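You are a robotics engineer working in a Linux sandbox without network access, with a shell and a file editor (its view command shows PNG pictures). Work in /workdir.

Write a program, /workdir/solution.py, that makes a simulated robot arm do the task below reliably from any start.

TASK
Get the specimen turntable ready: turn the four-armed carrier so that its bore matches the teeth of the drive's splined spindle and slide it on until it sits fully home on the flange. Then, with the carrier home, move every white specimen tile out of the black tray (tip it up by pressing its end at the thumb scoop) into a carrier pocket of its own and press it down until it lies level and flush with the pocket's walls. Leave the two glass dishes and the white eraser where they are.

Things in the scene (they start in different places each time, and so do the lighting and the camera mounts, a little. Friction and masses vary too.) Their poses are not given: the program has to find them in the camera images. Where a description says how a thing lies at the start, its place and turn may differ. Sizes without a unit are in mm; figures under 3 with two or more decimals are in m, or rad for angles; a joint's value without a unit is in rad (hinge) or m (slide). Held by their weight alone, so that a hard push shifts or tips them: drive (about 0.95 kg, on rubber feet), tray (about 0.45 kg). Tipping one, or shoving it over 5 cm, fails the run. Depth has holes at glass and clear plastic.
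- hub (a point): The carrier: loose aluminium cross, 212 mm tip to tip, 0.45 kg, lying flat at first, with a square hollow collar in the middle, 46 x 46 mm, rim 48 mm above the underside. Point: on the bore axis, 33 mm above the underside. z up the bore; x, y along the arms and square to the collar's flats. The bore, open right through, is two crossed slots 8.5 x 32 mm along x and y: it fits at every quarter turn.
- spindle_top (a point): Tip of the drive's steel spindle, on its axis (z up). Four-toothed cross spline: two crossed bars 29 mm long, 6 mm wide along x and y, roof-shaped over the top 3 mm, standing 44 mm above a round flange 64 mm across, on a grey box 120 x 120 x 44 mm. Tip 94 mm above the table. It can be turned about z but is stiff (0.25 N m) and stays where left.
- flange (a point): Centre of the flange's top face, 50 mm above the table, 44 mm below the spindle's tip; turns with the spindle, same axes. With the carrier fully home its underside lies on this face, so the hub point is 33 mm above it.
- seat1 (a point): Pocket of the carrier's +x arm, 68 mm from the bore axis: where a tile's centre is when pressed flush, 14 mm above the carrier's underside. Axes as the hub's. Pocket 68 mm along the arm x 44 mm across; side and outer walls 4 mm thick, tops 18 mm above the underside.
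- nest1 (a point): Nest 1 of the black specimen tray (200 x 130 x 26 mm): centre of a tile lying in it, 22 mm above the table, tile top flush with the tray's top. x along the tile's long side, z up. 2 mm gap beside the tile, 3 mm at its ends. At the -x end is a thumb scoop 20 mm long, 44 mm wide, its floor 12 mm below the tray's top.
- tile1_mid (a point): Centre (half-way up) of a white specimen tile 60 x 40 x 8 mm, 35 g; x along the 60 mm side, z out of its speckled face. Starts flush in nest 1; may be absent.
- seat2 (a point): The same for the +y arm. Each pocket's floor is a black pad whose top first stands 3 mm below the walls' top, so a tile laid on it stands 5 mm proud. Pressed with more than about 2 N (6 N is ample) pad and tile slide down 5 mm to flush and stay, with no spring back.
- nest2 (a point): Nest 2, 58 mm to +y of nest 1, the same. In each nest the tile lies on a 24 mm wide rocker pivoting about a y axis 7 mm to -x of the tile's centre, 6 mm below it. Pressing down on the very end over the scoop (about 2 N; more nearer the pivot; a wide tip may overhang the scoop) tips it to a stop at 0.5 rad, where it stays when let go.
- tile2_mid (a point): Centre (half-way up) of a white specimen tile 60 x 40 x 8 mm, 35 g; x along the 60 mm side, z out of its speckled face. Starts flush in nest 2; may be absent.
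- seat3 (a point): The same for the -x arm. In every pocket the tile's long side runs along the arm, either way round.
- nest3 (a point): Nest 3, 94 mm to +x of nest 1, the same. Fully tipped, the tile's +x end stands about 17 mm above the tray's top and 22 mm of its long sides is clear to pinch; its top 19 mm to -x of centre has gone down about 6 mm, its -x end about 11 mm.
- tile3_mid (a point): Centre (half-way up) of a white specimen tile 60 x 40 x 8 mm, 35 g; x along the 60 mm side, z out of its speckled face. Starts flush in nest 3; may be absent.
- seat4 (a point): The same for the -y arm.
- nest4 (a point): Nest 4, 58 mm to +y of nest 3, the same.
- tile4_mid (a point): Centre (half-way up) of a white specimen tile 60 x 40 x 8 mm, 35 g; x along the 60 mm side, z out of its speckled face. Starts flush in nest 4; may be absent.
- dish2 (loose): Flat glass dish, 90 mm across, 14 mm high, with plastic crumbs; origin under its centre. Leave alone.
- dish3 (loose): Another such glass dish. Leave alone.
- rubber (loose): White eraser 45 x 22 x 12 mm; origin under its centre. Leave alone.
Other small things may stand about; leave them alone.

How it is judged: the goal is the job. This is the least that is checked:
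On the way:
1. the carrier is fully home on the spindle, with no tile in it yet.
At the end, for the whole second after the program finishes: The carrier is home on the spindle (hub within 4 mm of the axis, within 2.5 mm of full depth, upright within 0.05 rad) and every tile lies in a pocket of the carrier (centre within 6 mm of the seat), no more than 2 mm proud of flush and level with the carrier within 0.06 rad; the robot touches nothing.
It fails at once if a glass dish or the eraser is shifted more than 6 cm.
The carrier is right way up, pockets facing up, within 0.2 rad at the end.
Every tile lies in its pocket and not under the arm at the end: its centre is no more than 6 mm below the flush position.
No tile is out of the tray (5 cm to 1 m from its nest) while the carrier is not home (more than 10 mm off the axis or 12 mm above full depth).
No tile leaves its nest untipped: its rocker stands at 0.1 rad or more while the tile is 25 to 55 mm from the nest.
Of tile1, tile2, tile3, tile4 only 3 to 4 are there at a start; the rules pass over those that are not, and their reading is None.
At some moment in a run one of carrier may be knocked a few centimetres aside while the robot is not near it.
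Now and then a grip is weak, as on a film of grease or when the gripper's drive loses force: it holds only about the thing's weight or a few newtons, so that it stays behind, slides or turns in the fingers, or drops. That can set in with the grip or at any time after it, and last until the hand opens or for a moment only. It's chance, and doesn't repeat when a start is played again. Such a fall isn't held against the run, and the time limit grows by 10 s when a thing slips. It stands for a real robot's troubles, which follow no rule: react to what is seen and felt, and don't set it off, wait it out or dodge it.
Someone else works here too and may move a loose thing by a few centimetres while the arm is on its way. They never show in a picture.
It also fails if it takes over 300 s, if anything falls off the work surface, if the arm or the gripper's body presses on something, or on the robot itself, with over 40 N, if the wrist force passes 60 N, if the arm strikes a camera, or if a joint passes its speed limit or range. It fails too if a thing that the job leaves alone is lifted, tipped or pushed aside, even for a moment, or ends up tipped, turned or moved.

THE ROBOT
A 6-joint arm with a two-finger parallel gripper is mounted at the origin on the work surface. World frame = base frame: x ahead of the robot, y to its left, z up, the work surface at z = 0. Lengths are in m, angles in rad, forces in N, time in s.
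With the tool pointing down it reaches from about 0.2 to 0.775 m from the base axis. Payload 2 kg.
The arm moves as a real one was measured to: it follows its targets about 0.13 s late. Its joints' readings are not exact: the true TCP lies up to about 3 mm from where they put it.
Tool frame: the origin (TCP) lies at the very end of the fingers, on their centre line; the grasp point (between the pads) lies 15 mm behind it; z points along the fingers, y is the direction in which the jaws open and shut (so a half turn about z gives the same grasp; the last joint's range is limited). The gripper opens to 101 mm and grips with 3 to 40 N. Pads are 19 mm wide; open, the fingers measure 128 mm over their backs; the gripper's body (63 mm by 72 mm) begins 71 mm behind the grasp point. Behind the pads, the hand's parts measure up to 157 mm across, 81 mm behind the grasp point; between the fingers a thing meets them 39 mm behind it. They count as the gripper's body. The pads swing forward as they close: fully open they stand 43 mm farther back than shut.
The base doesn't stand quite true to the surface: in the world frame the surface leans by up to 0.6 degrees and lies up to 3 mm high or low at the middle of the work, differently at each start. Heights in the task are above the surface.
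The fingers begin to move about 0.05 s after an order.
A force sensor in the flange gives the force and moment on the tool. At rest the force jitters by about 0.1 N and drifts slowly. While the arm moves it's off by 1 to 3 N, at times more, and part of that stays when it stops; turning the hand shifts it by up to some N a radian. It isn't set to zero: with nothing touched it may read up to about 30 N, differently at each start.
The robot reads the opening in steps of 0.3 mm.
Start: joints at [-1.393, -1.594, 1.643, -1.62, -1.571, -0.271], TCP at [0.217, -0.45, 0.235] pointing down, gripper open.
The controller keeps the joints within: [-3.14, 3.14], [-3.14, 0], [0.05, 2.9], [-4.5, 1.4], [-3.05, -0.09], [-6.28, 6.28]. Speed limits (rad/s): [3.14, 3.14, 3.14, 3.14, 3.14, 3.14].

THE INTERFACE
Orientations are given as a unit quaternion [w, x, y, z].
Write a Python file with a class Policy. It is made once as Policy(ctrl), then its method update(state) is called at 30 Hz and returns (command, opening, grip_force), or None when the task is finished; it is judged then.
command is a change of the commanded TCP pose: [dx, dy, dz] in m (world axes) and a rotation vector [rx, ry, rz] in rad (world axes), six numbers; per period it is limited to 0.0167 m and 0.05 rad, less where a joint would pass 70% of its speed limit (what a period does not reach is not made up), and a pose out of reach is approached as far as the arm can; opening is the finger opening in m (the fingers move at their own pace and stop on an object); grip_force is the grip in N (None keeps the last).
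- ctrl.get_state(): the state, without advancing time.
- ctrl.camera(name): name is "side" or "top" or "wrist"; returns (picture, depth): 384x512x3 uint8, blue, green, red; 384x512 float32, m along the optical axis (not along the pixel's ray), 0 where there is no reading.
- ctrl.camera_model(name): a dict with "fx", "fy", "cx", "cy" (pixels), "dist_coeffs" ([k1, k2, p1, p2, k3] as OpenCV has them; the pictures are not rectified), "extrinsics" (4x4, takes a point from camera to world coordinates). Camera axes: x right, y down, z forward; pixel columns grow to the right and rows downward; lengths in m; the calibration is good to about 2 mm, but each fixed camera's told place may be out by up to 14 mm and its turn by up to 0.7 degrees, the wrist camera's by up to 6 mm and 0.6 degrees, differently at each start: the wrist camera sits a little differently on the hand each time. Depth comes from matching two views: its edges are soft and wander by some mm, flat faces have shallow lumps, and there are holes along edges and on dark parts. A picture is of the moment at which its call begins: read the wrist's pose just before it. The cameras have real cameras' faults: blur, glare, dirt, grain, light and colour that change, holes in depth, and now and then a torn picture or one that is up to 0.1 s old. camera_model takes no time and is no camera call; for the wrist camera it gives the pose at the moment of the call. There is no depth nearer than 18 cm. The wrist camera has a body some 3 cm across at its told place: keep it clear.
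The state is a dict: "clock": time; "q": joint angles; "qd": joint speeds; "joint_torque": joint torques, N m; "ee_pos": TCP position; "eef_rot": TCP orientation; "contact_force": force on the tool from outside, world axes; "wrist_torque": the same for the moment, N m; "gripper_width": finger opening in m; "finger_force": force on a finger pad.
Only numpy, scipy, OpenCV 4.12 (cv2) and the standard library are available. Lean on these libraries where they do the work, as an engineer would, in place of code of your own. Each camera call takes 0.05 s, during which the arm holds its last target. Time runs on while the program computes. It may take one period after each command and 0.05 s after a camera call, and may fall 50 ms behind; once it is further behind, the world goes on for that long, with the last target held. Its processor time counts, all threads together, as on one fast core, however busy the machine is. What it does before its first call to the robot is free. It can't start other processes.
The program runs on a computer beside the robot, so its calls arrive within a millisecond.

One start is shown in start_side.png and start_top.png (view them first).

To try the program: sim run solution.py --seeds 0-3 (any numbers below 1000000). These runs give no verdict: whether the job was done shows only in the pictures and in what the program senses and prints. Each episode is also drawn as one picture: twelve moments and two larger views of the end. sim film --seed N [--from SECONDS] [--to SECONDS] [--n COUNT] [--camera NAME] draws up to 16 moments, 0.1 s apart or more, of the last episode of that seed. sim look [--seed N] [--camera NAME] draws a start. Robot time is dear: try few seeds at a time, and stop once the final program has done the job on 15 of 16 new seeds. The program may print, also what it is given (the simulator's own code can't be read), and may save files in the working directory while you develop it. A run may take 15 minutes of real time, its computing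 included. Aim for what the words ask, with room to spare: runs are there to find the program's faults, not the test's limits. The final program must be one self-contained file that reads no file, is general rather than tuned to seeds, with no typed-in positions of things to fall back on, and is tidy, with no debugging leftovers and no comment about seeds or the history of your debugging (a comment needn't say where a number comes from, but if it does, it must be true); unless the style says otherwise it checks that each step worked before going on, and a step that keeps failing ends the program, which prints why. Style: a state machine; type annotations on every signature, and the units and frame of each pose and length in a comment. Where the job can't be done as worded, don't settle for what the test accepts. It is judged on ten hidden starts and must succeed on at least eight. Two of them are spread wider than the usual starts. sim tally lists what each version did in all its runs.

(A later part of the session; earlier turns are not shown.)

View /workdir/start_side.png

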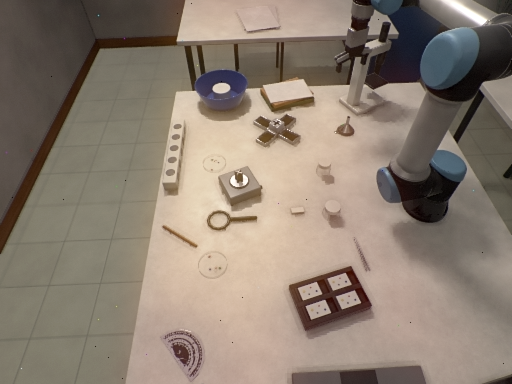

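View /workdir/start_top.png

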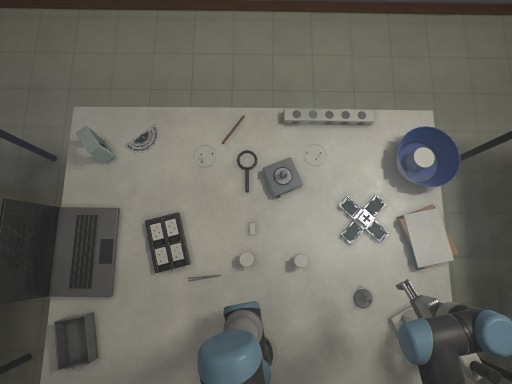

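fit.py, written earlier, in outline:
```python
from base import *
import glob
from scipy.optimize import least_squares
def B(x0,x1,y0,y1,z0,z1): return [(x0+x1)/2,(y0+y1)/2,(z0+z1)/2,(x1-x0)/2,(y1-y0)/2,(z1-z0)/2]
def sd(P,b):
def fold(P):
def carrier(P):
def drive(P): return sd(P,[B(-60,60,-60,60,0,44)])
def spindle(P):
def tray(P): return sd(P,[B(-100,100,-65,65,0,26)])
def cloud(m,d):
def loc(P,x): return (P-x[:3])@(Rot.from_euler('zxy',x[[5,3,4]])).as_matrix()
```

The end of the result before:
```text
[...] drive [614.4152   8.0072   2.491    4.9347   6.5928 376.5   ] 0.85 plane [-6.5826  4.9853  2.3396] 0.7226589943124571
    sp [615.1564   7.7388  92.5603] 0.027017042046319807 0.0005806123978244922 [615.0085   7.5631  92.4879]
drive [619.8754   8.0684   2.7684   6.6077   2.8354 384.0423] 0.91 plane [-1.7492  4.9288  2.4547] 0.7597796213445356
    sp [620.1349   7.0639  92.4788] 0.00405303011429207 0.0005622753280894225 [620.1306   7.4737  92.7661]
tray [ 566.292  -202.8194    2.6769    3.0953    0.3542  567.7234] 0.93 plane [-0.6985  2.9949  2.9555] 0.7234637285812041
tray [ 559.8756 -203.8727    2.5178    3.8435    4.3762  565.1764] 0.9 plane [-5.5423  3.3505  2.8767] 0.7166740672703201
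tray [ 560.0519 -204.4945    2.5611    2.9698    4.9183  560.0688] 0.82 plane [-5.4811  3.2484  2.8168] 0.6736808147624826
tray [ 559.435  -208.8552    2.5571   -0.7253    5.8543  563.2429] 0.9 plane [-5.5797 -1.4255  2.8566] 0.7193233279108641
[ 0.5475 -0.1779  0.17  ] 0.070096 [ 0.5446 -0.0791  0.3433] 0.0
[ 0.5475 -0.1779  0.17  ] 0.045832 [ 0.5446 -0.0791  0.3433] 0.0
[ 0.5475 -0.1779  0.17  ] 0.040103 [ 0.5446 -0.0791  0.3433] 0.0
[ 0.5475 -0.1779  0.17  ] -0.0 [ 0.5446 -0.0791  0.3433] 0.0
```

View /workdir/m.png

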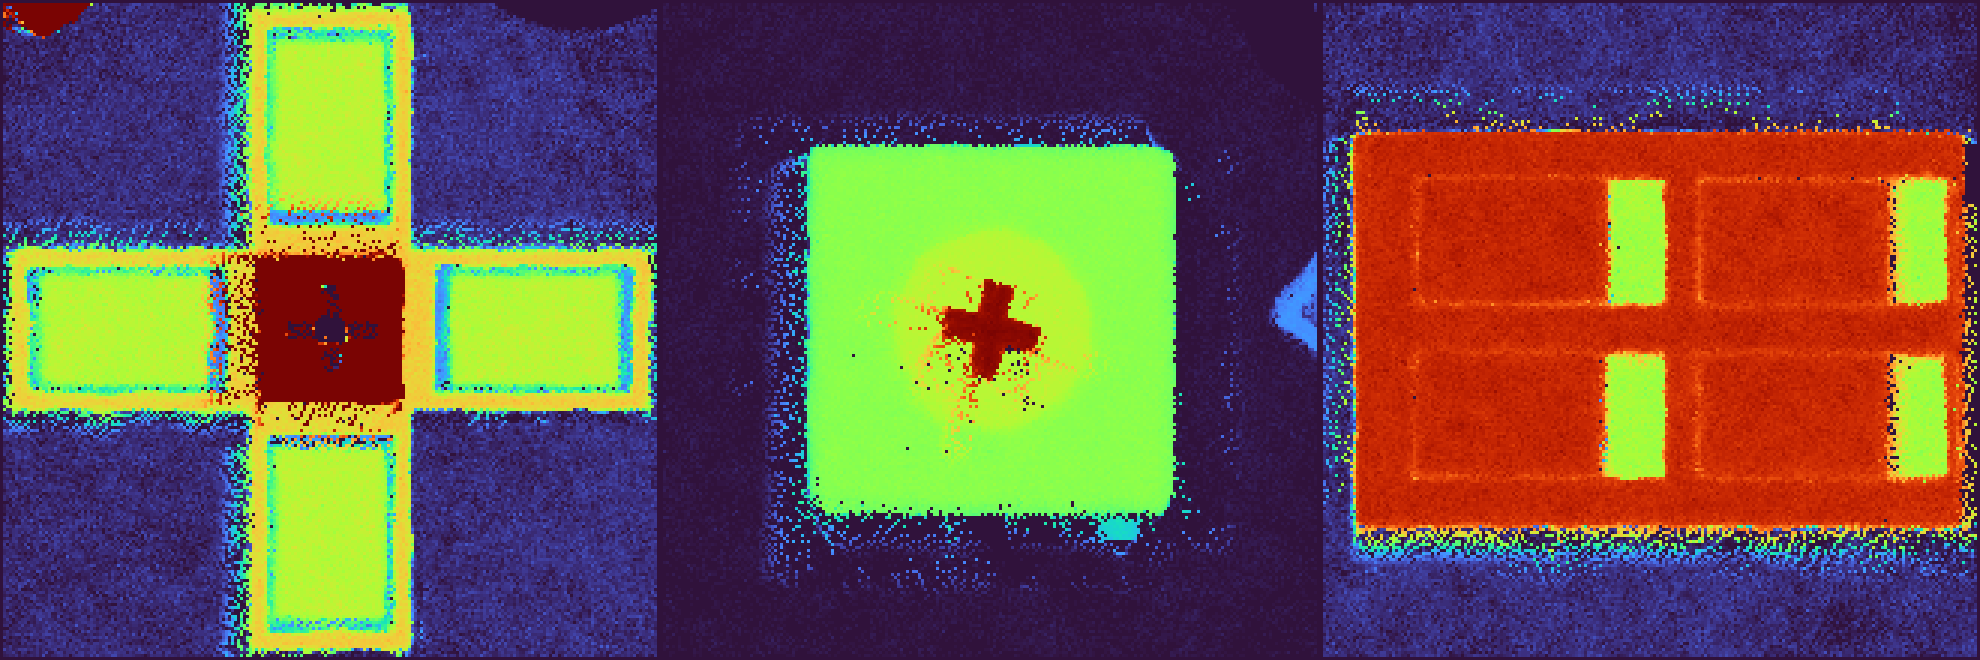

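```bash
cd /workdir; cat > p2b.py <<'E'
class Policy(Base):
    def touch(s,v,show=False):
        f0=s.st['contact_force'][2];L=[]
        while s.st['contact_force'][2]-f0<4 and s.p[2]>-.05:
            s.p=s.p-[0,0,v/30];yield
            L.append((s.p[2]*1000,s.st['ee_pos'][2]*1000,s.st['contact_force'][2]-f0))
        z=s.st['ee_pos'][2];s.p=np.r_[s.p[:2],z]
        for i in range(12):
            yield
            L.append((s.p[2]*1000,s.st['ee_pos'][2]*1000,s.st['contact_force'][2]-f0))
        L=np.array(L)
        print('w',s.st['gripper_width'],'v',v,'z',round(z*1000,2),'peak',L[:,2].max().round(1),'noise',abs(L[:-22,2]).max().round(2) if len(L)>22 else 0)
        if show: print(L[-20:].T.round(1))
    def main(s):
        yield from s.move([.35,-.3,.25],down(-1),w=0)
        yield from s.move([.55,.21,.15],down(1.57),w=0)
        s.op=0;W=[]
        for i in range(45):
            yield
            W.append((s.st['gripper_width']*1000,s.st['finger_force']))
        print(np.array(W).T.round())
        for w,v in ((0,.005),(0,.012),(.02,.008),(.04,.008),(.046,.008),(.06,.008),(.075,.008)):
            yield from s.move([.55,.21,.016-w*.15]);s.op=w;yield from s.wait(.5)
            yield from s.touch(v,w==0)
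        yield from s.move([.55,.21,.022]);s.op=.04
        for a in (.5,-.5):
            yield from s.move([.55,.21,.02],down(1.57)*Rot.from_euler('y',a))
            yield from s.touch(.008)
            yield from s.move([.55,.21,.022])
E
cat base.py p2b.py > p2.py; sim run p2.py --seeds 0; for s in 7 8 9 10 11 12 13 14 15 16 17 18; do sim look --seed $s --camera top; done > /tmp/l; python3 -c "
import cv2,numpy as np
I=[cv2.resize(cv2.imread(l.split()[1])[90:310,90:440],None,fx=1.4,fy=1.4) for l in open('/tmp/l')]
cv2.imwrite('m.png',np.vstack([np.hstack(I[k:k+4]) for k in (0,4,8)]))"
```

View /workdir/m.png

```text
seed 0: ran (38.8 s)
  peaks (forces smoothed over 0.04 s; joint_speed as a share of its limit): {'wrist_N': 14.03, 'joint_speed': 0.42}
  printed:
    [[101. 100.  98.  96.  93.  90.  87.  83.  79.  74.  69.  64.  59.  53.  47.  41.  37.  32.  28.  24.  20.  16.  11.   7.   3.   0.   0.   0.  -0.
       -0.  -0.  -0.  -0.  -0.  -0.  -0.  -0.  -0.  -0.  -0.  -0.  -0.  -0.  -0.  -0.]
     [  0.   0.   0.   0.   0.   0.   0.   0.   0.   0.   0.   0.   0.   0.   0.   0.   0.   0.   0.   0.   0.   0.   0.   0.   0.   0.   0.   0.   0.
        0.   0.   0.   0.   0.   0.   0.   0.   0.   0.   0.   0.   0.   0.   0.   0.]]
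    w 0.0 v 0.005 z 5.53 peak 8.0 noise 0.49
    [[ 6.   5.8  5.7  5.5  5.3  5.2  5.   4.8  5.5  5.5  5.5  5.5  5.5  5.5  5.5  5.5  5.5  5.5  5.5  5.5]
     [ 6.6  6.5  6.3  6.1  5.9  5.8  5.6  5.5  5.5  5.5  5.6  5.6  5.6  5.6  5.6  5.6  5.6  5.6  5.6  5.6]
     [ 0.2 -0.2  0.   0.3  0.3  0.   0.5  5.4  8.   6.9  3.9  2.7  1.9  1.8  1.4  1.5  1.4  1.4  1.3  1.3]]
    w 0.0 v 0.012 z 5.48 peak 15.6 noise 0.44
    [[ 6.8  6.4  6.   5.6  5.2  4.8  4.4  4.   5.5  5.5  5.5  5.5  5.5  5.5  5.5  5.5  5.5  5.5  5.5  5.5]
     [ 8.3  7.9  7.5  7.1  6.7  6.3  5.9  5.5  5.4  5.4  5.5  5.5  5.6  5.6  5.6  5.6  5.6  5.6  5.6  5.6]
     [-0.2  0.   0.1 -0.2  0.   0.1 -0.3  9.8 15.6 13.8  7.1  4.2  3.2  2.4  1.8  1.8  1.7  1.9  1.6  1.9]]
    w 0.019883 v 0.008 z 3.95 peak 13.2 noise 1.1
    w 0.040103 v 0.008 z 0.42 peak 12.3 noise 0.47
    w 0.045832 v 0.008 z -1.06 peak 11.2 noise 1.18
    w 0.059986 v 0.008 z -5.58 peak 10.1 noise 0.42
    w 0.075151 v 0.008 z -12.52 peak 13.0 noise 1.46
    w 0.040103 v 0.008 z 5.7 peak 11.7 noise 1.09
    w 0.040103 v 0.008 z 4.84 peak 8.4 noise 1.23
seed 0 drawn, picture: /workdir/pics/film_5_0.png
1 run
```

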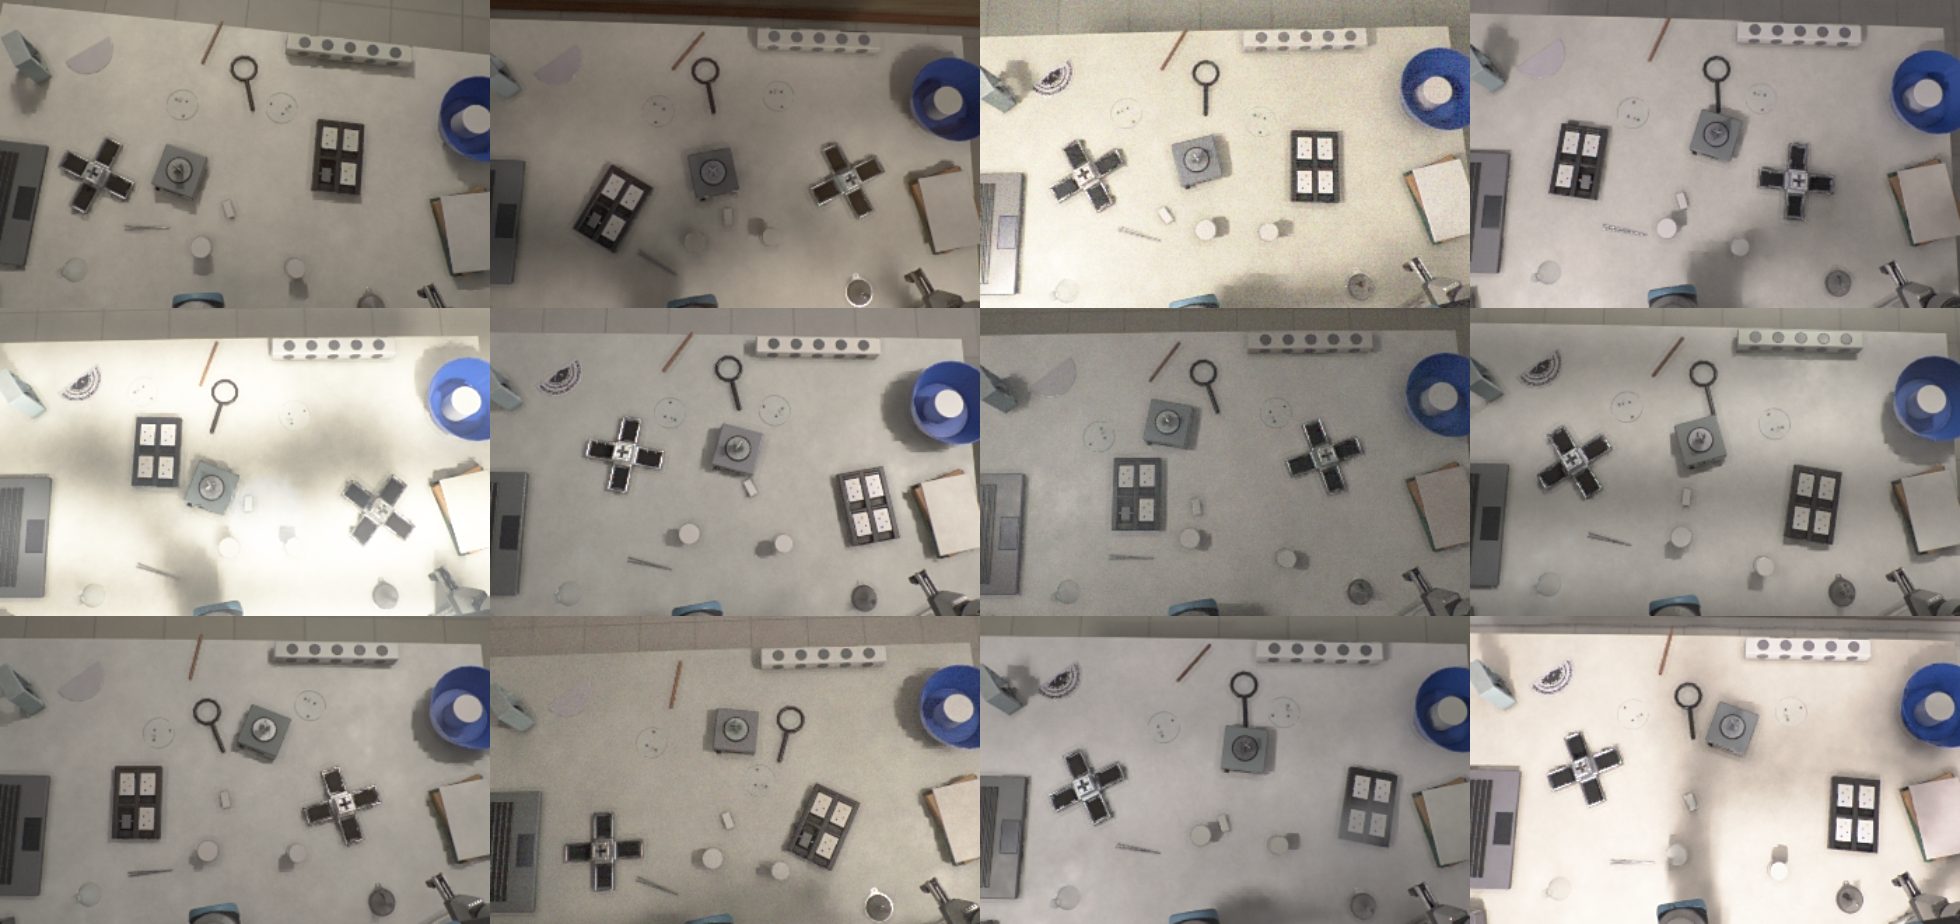

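```bash
cd /workdir; cat > v2.py <<'E'
from fit import *
out=[]
for k,f in enumerate(sorted(glob.glob('d/w_*'))):
    o=pickle.load(open(f,'rb'));row=[]
    for n in ('top','side'):
        m,im,d,st=o[n];P=cloud(m,d);P=P[(P[:,0]>0)&(P[:,0]<1)&(abs(P[:,1])<.9)];P=P[np.argsort(P[:,2])]
        H=np.full((100,180),-1.);H[99-(P[:,0]*100).astype(int),179-((P[:,1]+.9)*100).astype(int)]=P[:,2]
        z=cv2.applyColorMap(np.clip(H/.5*255,0,255).astype('uint8'),cv2.COLORMAP_TURBO);z[H<-.1]=0;z=cv2.resize(z,None,fx=5,fy=5,interpolation=0);z[::50]=128;z[:,::50]=128;row.append(z)
    out.append(np.hstack(row))
    # tray
    for n,(m,im,d,st) in o['w']:
        if n!='tray': continue
        c=o['C'][n];P=cloud(m,d)
        def tr(P):
            P=np.c_[P[:,0],abs(P[:,1]),P[:,2]]
            return np.maximum(sd(P,[B(-103,97,-65,65,0,26)]),-sd(P,[B(-100,-77,7,51,14,40),B(-6,17,7,51,14,40)]))
        x,s=fit(tr,P,[c[1],c[2],.003,0,0,(c[3]+1.57)%np.pi-1.57],.007)
        T=m['extrinsics'];o0=loc(T[None,:3,3],x)[0];r=loc(rays(m).reshape(-1,3)@T[:3,:3].T+T[:3,3],x)-o0
        L=(o0+r*((.026-o0[2])/r[:,2:]))*1000;g=im.max(2).ravel();res=[]
        for cx in (-47,47):
            for cy in (-29,29):
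                kk=(abs(L[:,0]-cx)<35)&(abs(L[:,1]-cy)<24);t=(np.percentile(g[kk],5)+np.percentile(g[kk],70))/2
                Q=L[kk&(g>t)];lo,hi=np.percentile(Q[:,:2],[1,99],axis=0);res.append((lo+hi)/2)
        D=loc(P,x)*1000;D=D[(abs(D[:,2]-26)<1.5)&(abs(D[:,0])<115)&(abs(D[:,1])<75)]
        print(x*1000,np.array(res).ravel().round(1),np.percentile(D[:,:2],[.2,99.8],axis=0).T.ravel().round(1))
cv2.imwrite('m.png',np.vstack(out))
E
python3 v2.py
```

View /workdir/m.png

```text
[ 546.7074 -280.1534   -1.1466    6.9174   -1.5628 -429.5527] [-47.2 -29.  -47.2  28.6  47.7 -28.8  46.7  29.1] [-100.1   97.4  -64.9   63.9]
[ 546.0164 -288.2636   -1.3268    3.7413   -8.2629 -428.7796] [-47.4 -28.1 -47.3  29.3  47.5 -28.   46.7  29.9] [-101.4   97.   -63.2   65.2]
[ 545.6705 -287.8806   -1.2037    2.4706   -8.2072 -433.054 ] [-47.1 -28.2 -47.3  29.2  47.8 -27.7  46.8  30.2] [-101.5   96.6  -63.5   65.2]
[ 554.1094 -288.6872   -1.3118    9.0049  -11.8672 -430.1278] [-47.9 -28.3 -48.1  29.   46.7 -28.5  46.   29.6] [-102.3   95.8  -64.2   64.8]
[517.1931 378.6659   8.1223  12.1646  -9.974   64.3631] [-48.6 -27.7 -47.   28.9  47.2 -29.   47.9  29.6] [-101.1   97.6  -64.9   64. ]
[516.6607 373.7222   8.1998  19.2022   0.5568  65.5618] [-46.8 -29.7 -47.7  28.7  47.  -29.3  47.6  29.4] [-100.4   97.4  -64.2   64.3]
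[516.5351 373.1331   8.1986  19.6792   0.0987  67.4783] [-46.6 -29.2 -47.3  29.2  47.1 -30.1  47.9  31. ] [-100.9   97.4  -64.    64.8]
[522.0667 372.4928   8.2161   9.4801   7.0994  63.4489] [-47.1 -29.1 -48.2  29.3  46.7 -28.1  47.3  30.1] [-102.3   96.2  -63.7   64.9]
[ 564.9422 -204.1859    2.7011    2.3816    0.2746  567.455 ] [-46.9 -29.  -48.5  28.8  45.5 -28.6  45.9  28.4] [-101.8   96.2  -65.    64.2]
[ 559.3395 -204.0002    2.5659    3.8157    5.167   562.3702] [-46.6 -29.  -47.7  28.7  46.8 -28.3  46.9  28.7] [-100.6   97.2  -63.9   64.5]
[ 559.3925 -204.3527    2.5799    3.0377    4.9048  560.9702] [-46.6 -29.  -47.5  29.   46.3 -27.6  47.   29.2] [-100.9   97.3  -63.6   64.9]
[ 559.2659 -208.8164    2.6229   -1.1459    5.9186  561.629 ] [-46.7 -29.  -48.1  29.   46.3 -27.8  46.4  29.2] [-102.1   96.1  -63.5   64.8]
```

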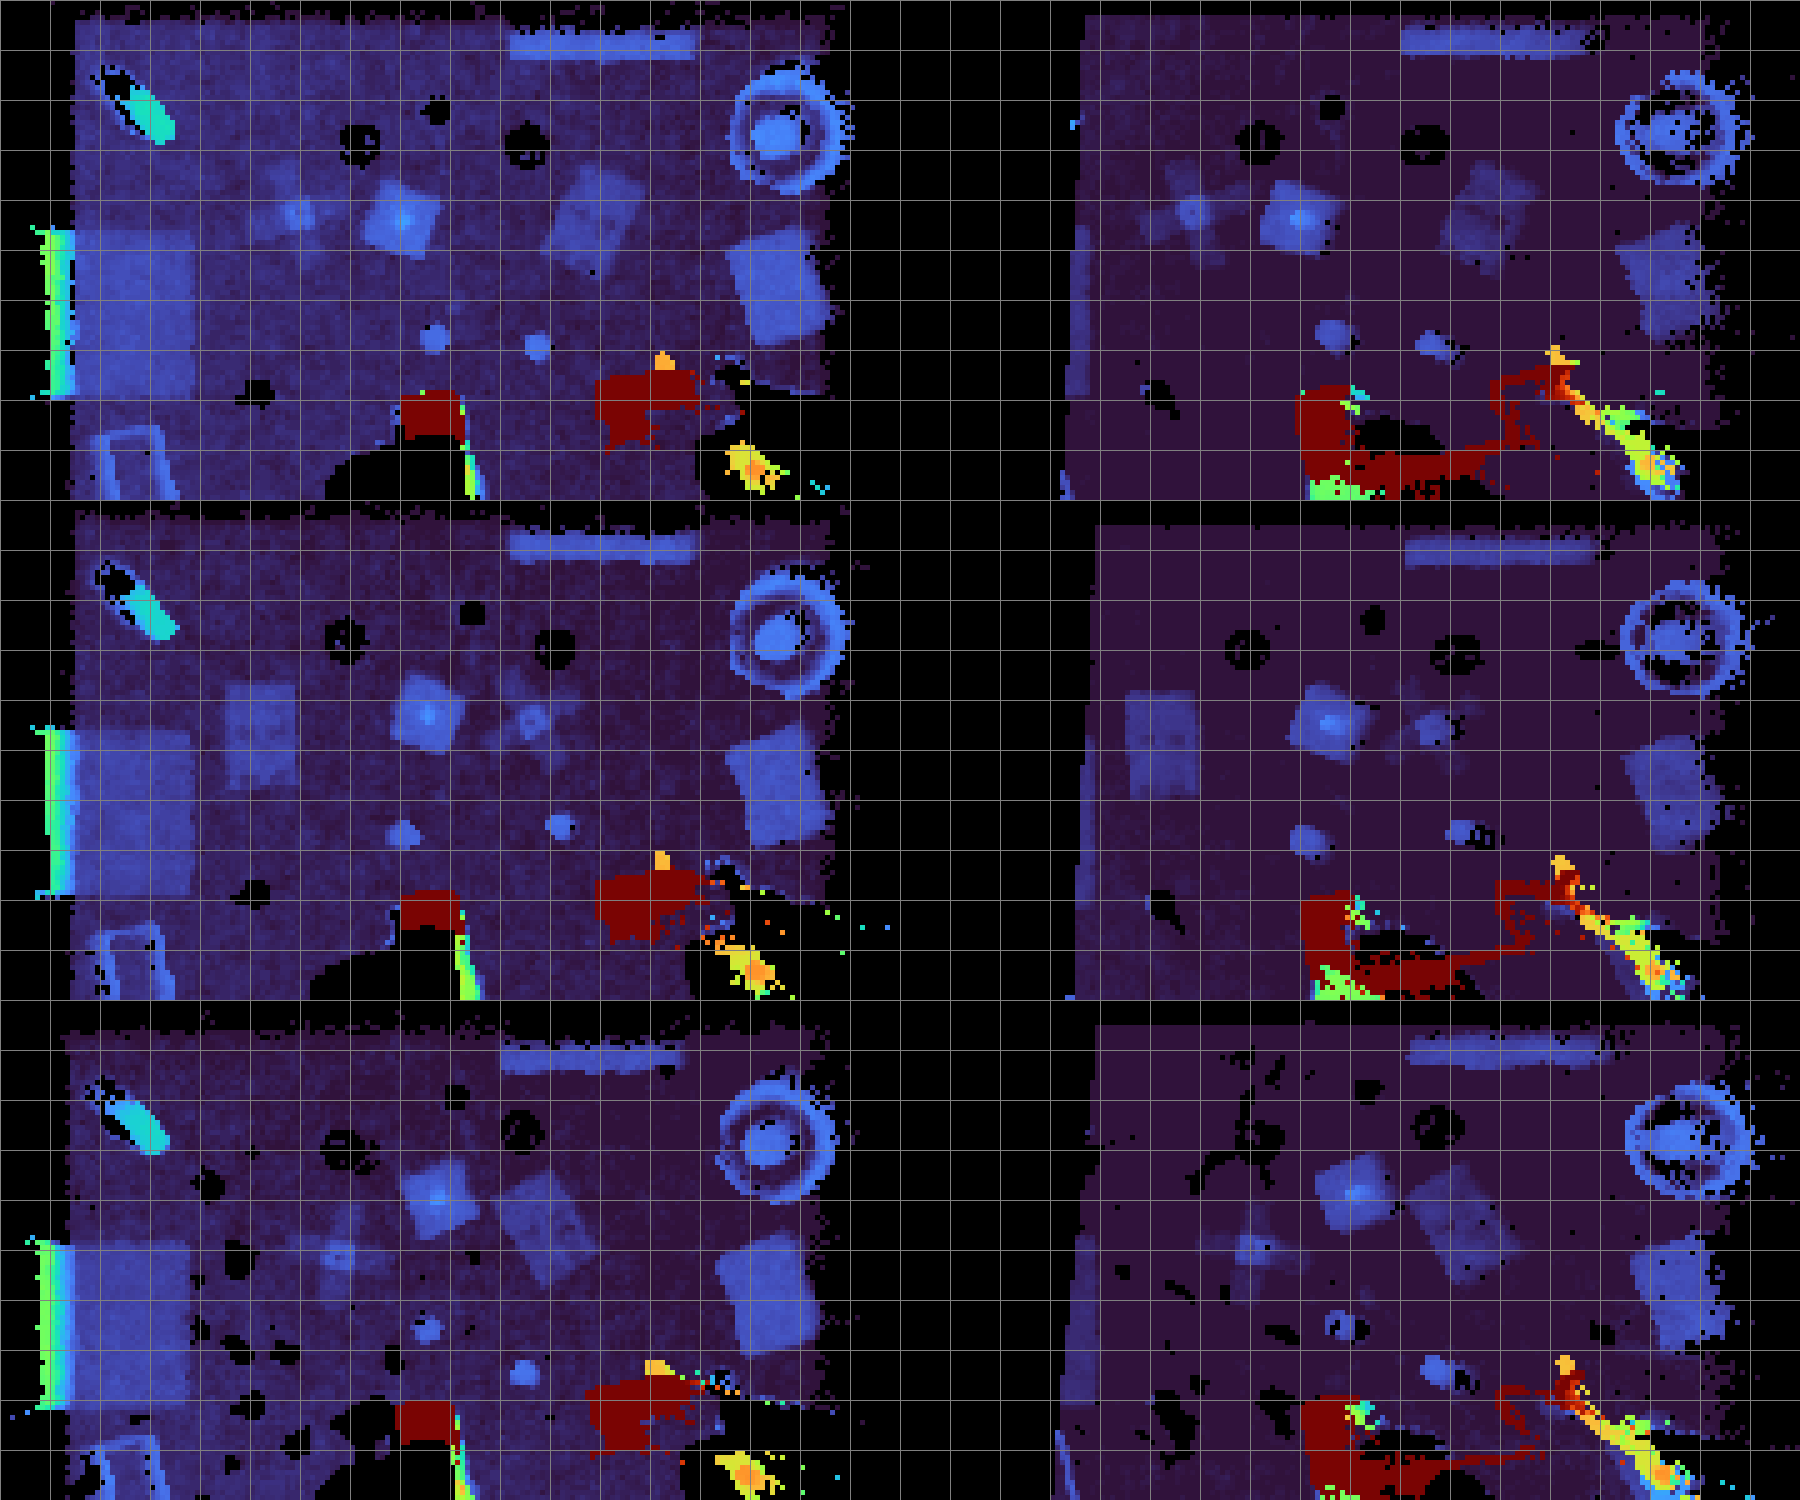

